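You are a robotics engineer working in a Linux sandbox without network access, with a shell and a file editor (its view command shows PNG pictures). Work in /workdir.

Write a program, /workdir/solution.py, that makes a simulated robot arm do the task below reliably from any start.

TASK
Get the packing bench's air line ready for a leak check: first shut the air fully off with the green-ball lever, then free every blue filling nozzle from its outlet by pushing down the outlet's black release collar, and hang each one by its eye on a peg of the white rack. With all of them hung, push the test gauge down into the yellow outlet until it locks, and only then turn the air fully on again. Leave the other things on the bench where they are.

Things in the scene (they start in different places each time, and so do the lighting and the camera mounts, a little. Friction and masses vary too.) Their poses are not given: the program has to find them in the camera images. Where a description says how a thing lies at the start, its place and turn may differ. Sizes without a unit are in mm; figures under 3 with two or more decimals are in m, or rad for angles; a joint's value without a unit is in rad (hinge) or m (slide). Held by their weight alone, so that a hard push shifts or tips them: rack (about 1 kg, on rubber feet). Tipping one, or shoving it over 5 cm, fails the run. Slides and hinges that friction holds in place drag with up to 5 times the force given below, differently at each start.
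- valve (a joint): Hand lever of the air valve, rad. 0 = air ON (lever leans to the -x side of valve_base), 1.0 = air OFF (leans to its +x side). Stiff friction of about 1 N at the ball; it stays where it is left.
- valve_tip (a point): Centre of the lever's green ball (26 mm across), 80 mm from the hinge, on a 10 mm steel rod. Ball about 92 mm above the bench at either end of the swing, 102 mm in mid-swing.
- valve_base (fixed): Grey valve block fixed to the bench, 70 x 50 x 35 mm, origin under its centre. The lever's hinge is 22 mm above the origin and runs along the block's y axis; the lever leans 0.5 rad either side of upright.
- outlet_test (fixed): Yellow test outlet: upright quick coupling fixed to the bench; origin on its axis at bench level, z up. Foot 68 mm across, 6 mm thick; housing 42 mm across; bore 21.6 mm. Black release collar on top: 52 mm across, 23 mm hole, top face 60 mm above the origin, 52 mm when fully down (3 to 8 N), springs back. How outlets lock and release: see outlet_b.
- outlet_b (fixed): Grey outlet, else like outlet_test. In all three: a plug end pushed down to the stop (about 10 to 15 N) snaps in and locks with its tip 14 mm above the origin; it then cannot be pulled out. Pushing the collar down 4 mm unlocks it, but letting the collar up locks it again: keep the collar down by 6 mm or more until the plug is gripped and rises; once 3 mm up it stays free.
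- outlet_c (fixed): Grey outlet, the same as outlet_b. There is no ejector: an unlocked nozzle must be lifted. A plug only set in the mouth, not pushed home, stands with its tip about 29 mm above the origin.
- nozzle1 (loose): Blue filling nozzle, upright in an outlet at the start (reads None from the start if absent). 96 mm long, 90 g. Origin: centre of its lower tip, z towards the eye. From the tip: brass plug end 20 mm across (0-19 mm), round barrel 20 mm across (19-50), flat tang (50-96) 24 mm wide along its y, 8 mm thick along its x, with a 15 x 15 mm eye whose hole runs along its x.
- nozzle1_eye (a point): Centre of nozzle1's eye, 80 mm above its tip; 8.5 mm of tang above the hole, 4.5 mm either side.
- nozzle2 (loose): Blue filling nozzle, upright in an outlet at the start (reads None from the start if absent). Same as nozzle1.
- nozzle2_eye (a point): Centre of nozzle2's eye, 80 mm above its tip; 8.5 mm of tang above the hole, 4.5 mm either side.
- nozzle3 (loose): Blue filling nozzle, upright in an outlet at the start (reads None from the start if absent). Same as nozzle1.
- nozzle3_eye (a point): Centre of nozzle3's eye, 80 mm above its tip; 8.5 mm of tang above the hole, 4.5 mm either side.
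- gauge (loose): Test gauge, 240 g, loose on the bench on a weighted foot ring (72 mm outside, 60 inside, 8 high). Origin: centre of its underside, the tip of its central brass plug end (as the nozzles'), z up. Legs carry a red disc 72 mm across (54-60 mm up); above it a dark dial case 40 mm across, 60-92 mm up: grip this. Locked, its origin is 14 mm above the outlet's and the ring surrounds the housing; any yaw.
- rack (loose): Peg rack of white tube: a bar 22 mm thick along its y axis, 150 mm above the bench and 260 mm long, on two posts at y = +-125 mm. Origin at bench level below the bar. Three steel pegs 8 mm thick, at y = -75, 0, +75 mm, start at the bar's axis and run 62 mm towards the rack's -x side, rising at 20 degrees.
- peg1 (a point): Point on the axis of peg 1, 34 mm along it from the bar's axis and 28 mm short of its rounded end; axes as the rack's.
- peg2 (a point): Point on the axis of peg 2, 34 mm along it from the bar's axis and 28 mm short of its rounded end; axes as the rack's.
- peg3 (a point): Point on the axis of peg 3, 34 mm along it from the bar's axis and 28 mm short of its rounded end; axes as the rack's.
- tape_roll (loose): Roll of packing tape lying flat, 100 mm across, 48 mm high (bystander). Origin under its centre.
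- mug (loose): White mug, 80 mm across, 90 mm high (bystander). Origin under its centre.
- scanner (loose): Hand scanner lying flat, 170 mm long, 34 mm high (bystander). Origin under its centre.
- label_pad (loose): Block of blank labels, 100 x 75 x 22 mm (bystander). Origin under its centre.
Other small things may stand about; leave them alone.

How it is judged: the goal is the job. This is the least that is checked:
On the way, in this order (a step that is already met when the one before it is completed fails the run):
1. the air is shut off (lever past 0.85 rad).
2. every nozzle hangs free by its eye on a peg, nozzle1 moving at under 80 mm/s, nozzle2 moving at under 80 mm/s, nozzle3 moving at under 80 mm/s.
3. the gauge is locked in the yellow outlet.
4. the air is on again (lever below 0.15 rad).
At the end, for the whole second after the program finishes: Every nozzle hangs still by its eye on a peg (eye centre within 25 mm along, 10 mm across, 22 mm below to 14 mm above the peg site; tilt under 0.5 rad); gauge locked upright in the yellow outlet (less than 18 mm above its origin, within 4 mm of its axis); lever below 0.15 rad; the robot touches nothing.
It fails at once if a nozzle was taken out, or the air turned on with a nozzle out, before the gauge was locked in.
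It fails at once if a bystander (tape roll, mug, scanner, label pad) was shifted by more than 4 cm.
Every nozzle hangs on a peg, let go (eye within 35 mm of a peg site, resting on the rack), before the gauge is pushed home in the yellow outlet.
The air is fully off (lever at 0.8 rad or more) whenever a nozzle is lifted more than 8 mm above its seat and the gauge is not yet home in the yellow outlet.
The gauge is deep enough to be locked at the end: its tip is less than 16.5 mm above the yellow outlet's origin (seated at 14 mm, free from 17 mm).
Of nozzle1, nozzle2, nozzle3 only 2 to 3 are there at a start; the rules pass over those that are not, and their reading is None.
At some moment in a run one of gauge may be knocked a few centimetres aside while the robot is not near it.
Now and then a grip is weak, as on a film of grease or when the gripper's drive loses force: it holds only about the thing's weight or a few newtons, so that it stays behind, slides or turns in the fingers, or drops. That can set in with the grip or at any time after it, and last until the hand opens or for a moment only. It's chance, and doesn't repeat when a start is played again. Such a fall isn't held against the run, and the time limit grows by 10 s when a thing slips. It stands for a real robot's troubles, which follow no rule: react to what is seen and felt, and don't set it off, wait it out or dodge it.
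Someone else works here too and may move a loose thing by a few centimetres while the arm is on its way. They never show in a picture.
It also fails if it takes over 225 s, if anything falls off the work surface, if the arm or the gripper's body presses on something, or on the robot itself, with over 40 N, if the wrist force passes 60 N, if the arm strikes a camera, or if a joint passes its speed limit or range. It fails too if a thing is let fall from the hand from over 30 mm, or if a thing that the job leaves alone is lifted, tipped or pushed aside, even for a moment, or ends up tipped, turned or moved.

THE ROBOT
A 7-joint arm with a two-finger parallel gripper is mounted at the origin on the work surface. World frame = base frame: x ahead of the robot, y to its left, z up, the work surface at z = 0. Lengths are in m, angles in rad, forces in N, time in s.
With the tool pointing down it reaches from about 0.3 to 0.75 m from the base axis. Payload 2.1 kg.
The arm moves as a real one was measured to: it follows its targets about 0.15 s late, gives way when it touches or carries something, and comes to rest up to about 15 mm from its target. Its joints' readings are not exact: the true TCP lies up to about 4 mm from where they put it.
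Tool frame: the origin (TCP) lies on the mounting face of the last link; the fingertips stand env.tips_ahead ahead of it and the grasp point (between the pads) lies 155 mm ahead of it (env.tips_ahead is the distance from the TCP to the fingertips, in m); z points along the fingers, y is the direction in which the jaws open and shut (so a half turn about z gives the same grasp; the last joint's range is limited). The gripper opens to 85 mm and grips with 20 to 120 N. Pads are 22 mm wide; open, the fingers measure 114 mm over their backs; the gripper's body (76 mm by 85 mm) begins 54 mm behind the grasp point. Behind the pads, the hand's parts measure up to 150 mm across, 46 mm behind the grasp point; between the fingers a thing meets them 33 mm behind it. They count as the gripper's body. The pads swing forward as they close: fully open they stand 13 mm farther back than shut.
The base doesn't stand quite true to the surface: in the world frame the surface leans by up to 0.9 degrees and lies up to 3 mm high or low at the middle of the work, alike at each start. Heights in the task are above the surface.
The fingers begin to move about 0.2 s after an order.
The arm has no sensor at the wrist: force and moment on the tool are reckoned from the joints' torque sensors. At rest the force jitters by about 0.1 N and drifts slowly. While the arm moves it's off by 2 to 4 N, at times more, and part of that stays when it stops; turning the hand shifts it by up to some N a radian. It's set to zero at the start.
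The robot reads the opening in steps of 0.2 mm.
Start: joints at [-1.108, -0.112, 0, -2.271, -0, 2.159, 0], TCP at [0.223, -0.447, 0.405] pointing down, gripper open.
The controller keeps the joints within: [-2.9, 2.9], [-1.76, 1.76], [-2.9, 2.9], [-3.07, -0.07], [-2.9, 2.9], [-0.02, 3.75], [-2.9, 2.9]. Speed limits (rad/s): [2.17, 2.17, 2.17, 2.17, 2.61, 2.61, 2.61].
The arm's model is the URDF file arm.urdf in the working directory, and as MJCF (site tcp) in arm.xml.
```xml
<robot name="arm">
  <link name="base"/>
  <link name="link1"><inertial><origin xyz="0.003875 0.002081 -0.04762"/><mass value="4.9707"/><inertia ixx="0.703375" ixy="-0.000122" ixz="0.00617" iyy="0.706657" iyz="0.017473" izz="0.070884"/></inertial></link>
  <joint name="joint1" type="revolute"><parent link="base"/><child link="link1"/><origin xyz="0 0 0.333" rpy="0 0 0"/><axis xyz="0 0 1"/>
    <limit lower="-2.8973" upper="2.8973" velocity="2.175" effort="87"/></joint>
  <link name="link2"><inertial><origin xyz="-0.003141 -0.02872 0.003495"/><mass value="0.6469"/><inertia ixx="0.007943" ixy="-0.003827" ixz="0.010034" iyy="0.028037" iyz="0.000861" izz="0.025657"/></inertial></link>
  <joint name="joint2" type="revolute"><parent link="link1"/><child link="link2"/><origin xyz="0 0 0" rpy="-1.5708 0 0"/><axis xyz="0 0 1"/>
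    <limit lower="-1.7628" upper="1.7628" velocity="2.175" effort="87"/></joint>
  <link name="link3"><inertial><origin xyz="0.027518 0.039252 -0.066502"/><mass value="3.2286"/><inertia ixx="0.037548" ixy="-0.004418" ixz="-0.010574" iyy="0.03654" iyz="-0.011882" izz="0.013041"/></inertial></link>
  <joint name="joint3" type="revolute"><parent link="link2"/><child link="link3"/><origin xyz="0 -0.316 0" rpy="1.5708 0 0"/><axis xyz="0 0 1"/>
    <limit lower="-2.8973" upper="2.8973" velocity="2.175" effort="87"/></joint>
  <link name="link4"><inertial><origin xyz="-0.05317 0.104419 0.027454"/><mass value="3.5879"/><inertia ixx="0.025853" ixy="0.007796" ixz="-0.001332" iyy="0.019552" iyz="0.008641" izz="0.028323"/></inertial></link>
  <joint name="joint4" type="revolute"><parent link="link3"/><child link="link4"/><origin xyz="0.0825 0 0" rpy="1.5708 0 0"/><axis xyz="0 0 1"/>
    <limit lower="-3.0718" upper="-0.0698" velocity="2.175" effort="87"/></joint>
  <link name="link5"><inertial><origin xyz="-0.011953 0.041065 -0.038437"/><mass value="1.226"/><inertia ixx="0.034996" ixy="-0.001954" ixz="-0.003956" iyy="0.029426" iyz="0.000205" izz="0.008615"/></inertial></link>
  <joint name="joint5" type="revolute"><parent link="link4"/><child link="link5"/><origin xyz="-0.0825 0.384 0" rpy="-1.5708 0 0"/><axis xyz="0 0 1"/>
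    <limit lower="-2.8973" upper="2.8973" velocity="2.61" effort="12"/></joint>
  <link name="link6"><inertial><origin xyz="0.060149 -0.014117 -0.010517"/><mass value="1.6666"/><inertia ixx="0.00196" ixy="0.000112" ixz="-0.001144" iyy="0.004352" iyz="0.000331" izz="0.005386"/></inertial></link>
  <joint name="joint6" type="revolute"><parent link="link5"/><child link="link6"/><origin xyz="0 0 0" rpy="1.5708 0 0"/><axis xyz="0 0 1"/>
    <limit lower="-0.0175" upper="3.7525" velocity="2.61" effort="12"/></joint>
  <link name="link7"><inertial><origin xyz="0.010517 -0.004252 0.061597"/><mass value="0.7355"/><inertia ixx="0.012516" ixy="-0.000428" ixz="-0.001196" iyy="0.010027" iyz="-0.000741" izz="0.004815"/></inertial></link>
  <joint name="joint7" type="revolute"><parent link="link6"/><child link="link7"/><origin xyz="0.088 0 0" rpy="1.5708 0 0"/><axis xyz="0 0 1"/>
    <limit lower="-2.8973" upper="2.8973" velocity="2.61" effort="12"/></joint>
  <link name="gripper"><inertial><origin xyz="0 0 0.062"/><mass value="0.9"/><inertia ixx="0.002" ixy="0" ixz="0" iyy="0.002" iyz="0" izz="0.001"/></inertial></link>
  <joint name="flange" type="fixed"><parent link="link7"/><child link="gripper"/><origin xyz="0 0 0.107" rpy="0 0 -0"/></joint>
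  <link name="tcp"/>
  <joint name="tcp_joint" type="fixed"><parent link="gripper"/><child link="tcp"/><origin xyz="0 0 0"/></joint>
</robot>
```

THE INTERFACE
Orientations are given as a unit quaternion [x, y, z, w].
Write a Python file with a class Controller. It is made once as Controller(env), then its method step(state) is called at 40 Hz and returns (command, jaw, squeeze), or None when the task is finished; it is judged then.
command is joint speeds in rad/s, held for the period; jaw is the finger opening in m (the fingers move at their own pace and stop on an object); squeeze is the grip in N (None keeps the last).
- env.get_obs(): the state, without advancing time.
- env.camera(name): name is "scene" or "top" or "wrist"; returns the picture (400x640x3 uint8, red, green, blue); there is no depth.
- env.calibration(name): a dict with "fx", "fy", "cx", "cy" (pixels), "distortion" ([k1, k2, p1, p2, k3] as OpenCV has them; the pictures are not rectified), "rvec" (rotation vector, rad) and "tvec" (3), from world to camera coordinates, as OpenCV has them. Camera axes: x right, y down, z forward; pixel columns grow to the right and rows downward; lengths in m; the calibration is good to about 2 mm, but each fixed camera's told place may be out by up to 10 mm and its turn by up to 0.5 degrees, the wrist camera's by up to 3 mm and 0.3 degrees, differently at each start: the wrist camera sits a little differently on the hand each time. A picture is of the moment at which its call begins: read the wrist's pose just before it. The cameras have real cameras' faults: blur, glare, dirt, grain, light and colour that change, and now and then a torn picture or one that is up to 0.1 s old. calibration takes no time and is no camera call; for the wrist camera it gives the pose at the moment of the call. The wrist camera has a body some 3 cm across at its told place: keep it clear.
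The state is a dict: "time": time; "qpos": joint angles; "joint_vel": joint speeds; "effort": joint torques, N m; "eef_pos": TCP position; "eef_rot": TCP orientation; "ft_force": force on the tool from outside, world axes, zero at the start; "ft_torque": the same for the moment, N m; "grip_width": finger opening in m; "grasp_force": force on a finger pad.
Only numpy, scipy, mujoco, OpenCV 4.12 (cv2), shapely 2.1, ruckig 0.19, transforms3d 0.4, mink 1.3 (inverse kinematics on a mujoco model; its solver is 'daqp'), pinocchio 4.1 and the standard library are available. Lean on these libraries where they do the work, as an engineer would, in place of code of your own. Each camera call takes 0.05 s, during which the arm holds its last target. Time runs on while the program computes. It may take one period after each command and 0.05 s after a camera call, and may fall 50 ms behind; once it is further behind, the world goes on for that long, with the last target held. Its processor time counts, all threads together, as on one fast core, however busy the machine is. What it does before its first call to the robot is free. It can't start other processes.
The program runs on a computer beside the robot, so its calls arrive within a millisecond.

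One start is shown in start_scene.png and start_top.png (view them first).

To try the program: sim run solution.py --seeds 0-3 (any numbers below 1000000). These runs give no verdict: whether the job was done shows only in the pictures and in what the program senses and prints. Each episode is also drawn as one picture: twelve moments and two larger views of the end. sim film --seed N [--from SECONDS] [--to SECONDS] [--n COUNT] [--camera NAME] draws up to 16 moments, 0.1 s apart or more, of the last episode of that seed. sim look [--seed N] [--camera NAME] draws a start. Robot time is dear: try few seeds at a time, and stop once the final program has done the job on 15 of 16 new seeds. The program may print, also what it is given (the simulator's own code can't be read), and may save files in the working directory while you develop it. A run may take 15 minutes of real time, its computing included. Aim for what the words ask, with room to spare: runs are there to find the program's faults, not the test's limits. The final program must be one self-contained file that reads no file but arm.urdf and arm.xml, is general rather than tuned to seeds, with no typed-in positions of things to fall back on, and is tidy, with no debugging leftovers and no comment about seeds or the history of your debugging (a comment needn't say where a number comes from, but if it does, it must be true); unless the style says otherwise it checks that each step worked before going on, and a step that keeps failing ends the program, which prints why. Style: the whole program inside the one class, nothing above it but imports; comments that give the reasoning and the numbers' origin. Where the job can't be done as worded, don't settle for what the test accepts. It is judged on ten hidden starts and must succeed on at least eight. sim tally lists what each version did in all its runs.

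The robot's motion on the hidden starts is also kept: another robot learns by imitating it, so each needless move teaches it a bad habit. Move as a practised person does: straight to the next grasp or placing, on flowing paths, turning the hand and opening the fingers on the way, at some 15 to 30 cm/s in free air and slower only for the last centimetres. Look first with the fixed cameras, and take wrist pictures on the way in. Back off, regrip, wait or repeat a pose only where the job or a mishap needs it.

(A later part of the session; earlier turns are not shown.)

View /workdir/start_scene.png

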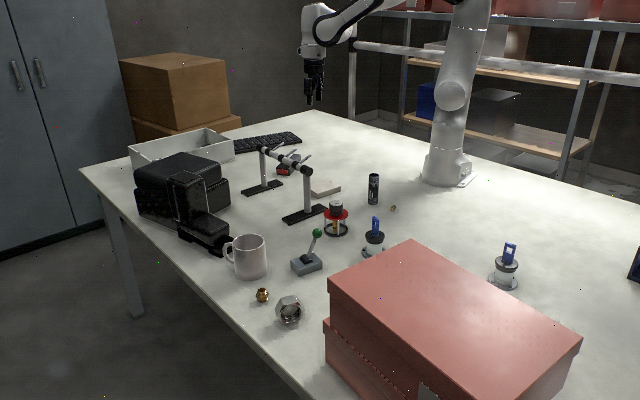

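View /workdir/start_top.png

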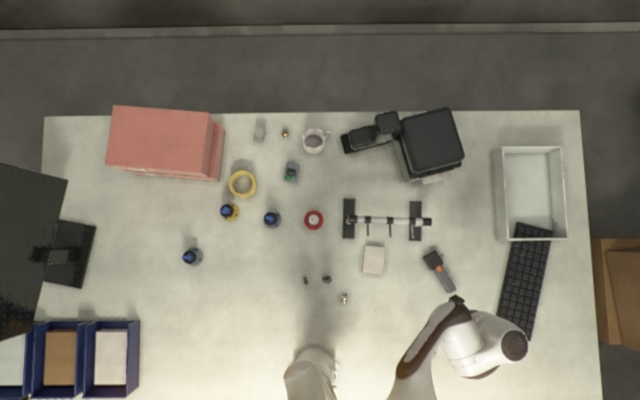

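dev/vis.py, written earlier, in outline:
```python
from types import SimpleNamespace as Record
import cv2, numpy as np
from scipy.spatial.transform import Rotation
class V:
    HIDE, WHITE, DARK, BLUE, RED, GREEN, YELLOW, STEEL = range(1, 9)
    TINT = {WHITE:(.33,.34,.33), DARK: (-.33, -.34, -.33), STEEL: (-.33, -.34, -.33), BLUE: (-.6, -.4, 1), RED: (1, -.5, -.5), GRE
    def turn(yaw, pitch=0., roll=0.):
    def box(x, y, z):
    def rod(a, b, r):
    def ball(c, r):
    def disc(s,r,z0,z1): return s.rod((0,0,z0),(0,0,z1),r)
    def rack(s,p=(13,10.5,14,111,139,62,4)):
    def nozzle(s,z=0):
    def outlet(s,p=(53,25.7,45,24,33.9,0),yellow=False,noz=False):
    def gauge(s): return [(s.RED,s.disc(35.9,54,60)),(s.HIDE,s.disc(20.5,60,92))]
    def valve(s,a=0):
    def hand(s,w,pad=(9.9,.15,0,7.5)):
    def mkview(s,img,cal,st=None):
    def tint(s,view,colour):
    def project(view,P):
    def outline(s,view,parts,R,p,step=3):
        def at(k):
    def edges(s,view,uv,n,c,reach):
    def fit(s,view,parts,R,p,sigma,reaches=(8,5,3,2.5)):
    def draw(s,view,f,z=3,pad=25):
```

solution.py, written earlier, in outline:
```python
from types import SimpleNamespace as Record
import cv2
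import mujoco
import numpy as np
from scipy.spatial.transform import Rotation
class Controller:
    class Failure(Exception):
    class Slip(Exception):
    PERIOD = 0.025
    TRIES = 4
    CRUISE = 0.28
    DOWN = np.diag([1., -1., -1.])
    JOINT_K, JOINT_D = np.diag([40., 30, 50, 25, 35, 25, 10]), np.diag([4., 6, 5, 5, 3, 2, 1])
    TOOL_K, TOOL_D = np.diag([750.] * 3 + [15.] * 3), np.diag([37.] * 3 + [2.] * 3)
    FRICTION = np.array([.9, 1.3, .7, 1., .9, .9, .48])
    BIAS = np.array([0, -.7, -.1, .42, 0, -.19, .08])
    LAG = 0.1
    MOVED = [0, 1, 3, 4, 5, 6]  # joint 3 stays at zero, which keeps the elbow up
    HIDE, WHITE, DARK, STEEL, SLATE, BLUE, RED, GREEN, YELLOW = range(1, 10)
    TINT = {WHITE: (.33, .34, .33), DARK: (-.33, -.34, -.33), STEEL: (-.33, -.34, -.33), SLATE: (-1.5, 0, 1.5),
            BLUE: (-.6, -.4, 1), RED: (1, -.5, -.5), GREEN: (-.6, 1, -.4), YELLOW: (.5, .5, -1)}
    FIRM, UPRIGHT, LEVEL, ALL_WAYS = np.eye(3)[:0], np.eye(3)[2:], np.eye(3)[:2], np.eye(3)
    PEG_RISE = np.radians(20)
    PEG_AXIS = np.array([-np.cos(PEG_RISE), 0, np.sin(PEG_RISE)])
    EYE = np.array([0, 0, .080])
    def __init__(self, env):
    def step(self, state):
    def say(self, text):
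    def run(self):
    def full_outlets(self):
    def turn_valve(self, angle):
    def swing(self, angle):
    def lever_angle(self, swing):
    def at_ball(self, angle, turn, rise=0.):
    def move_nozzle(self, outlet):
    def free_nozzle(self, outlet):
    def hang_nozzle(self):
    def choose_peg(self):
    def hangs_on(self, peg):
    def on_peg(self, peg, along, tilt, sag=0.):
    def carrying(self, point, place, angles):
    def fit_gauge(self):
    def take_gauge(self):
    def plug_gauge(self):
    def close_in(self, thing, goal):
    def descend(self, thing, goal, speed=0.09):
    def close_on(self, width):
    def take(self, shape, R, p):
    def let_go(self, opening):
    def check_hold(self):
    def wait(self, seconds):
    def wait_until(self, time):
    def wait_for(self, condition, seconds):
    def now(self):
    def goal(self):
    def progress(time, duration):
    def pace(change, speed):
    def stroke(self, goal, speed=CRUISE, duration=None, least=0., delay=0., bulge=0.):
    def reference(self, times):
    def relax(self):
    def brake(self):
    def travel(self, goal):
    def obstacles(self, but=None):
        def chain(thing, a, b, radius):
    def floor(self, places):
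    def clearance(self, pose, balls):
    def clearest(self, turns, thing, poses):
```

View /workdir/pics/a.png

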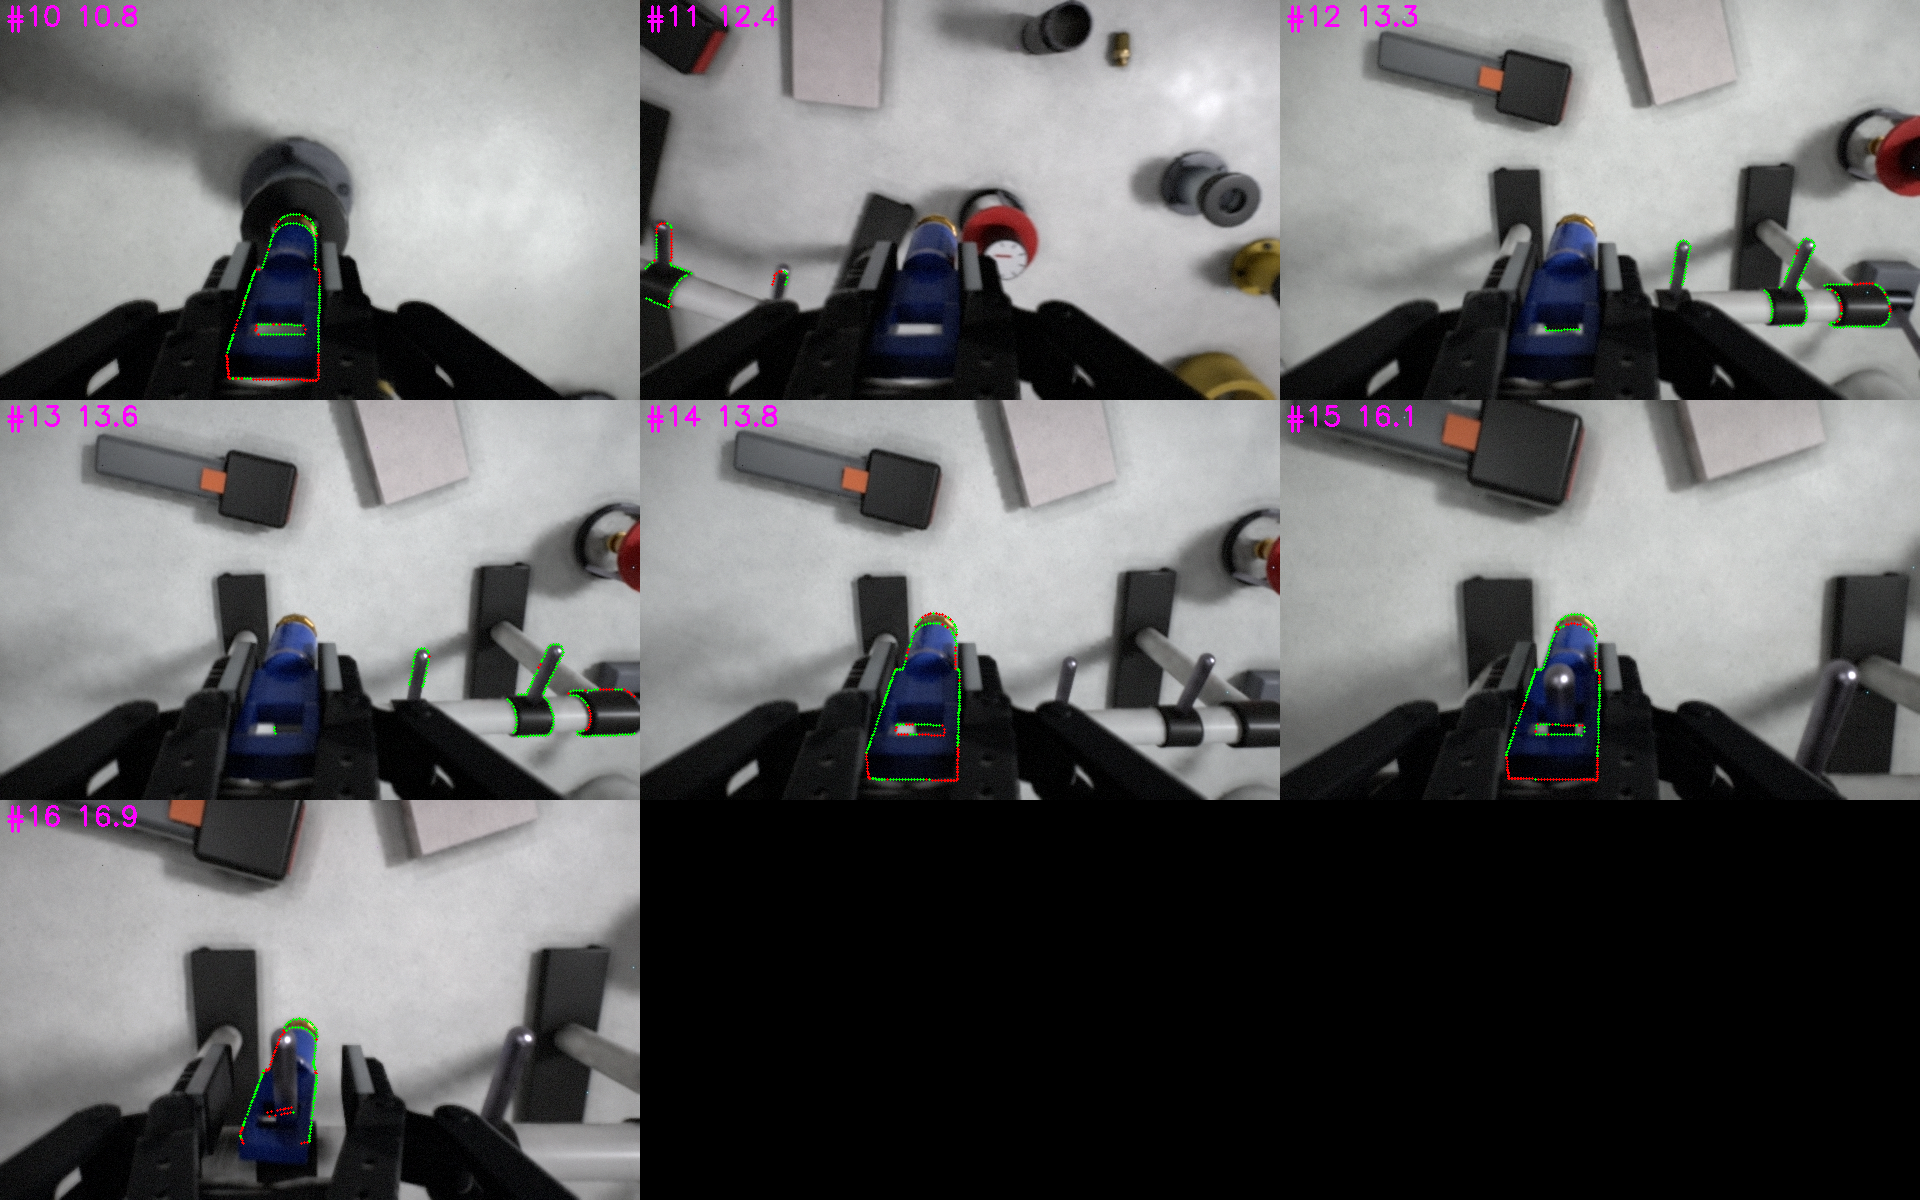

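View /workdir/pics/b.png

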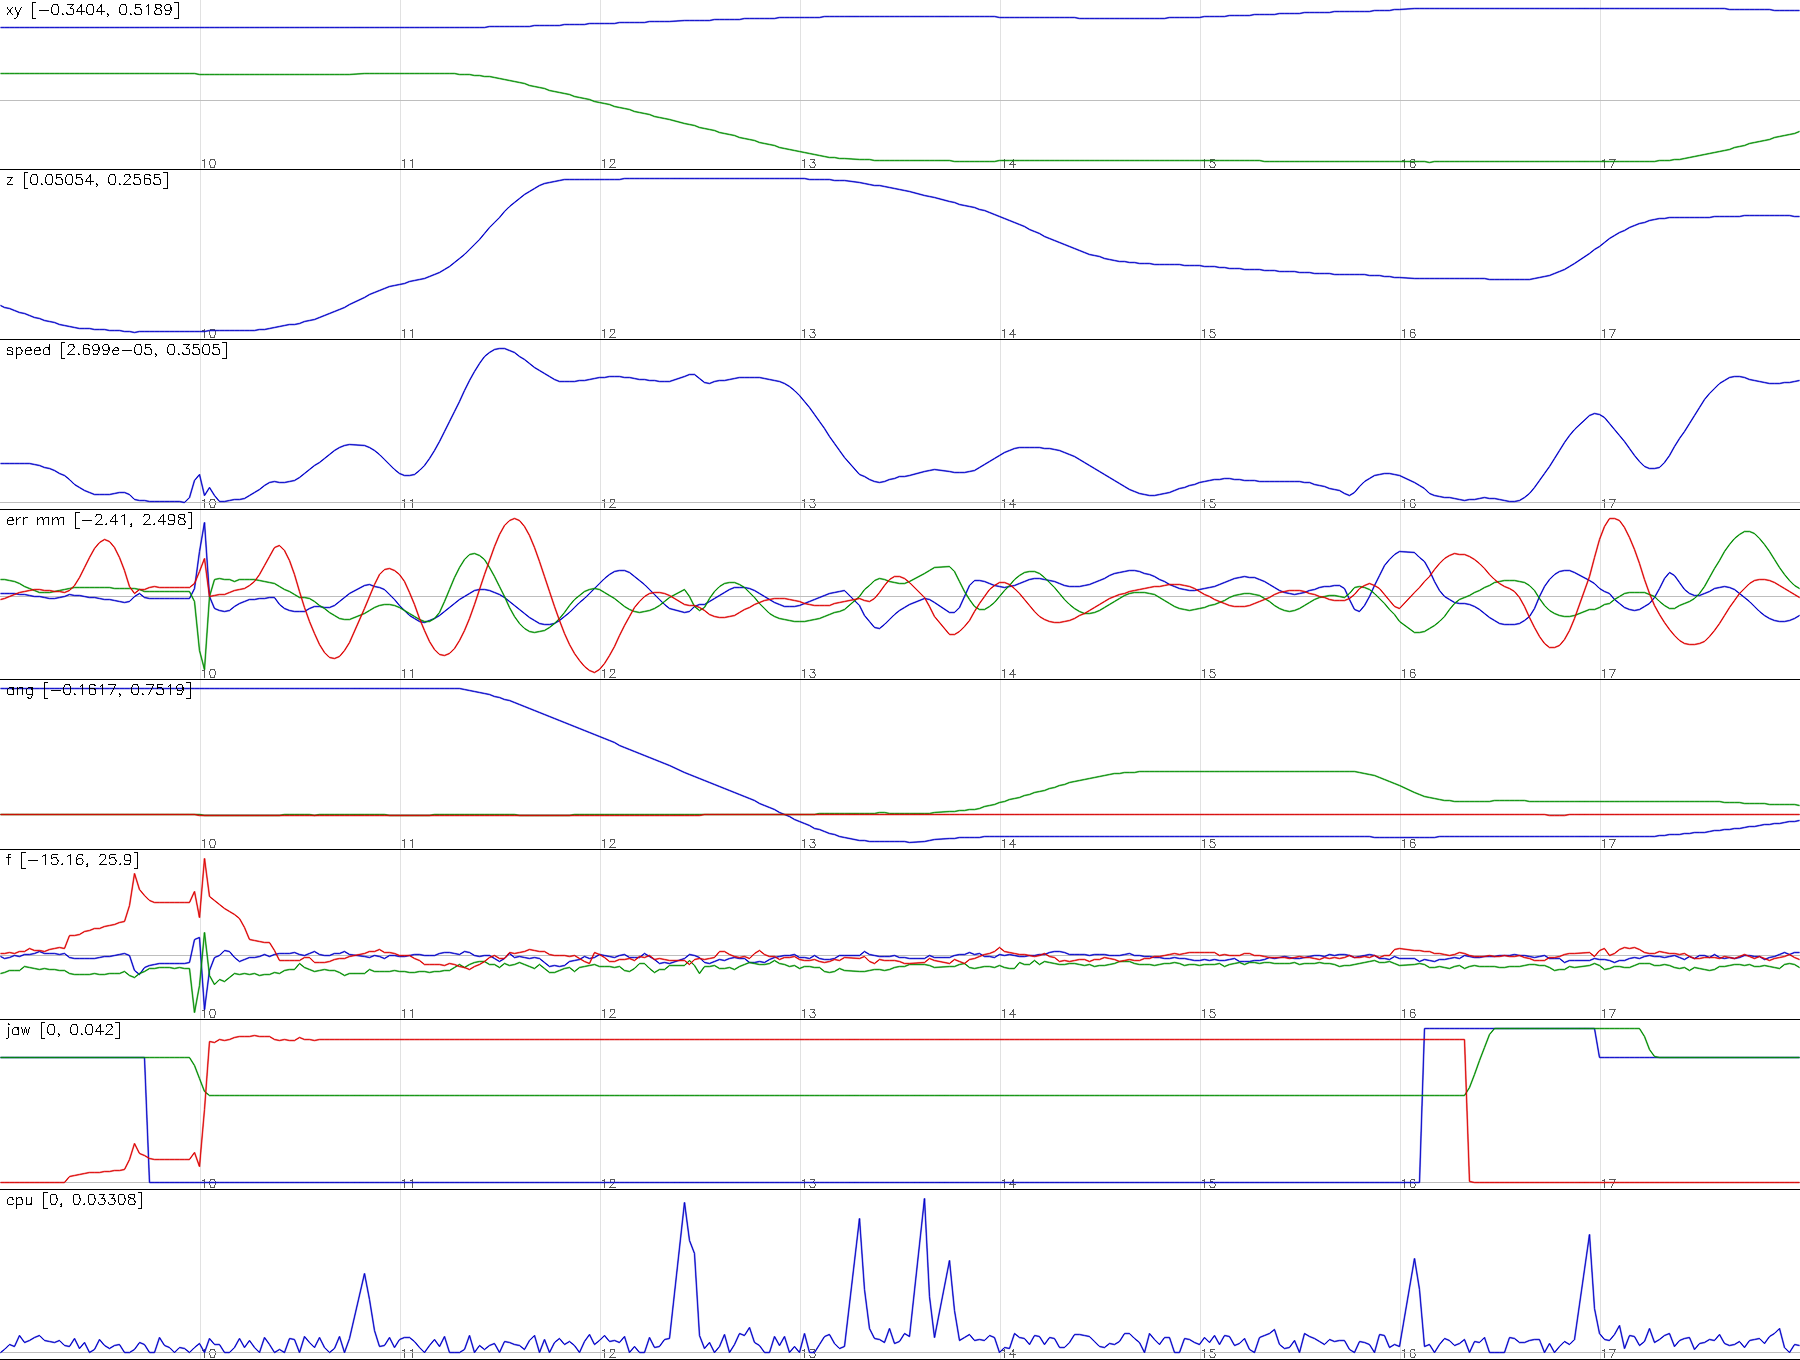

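```bash
cd /workdir && cat dev/surv.py; cat > dev/t9.py <<'E'
import sys;sys.path[:0]=['dev','.']
import pickle,glob,numpy as np,cv2
from solution import *
from vis import sheet
np.set_printoptions(precision=0,suppress=True,linewidth=220)
d=pickle.load(open(sorted(glob.glob('data/p/*.pkl'))[0],'rb'));print(type(d), d.keys() if isinstance(d,dict) else [type(x) for x in d])
E
python3 dev/t9.py
```

```text
import sys,pickle,glob,time;sys.path.insert(0,'.')
from solution import *
np.set_printoptions(precision=2,suppress=True,linewidth=220)
for fn in sorted(glob.glob('data/p/*.pkl')):
    d=pickle.load(open(fn,'rb'));it={k:iter(d[k]*5) for k in('top','wrist','scene')}
    env=Record(tips_ahead=.1734,camera=lambda n:next(it[n]),calibration=lambda n:d[n+'_cal'],get_obs=lambda:d['st'])
    c=Controller(env);c.say=lambda t:0;t=time.time()
    for _ in range(8):c.step(d['st'])
    print(fn[-7:-4],'%.2f'%(time.time()-t),c.mount*1e3,*[(t.name[0]+'*'*getattr(t,'full',0)+str(np.r_[t.p[:2],[c.yaw(t.R)]*(t.name in('rack','valve'))])) for t in c.things])
<class 'dict'> dict_keys(['st', 'tips', 'top', 'top_cal', 'scene', 'scene_cal', 'wrist', 'wrist_cal'])
```

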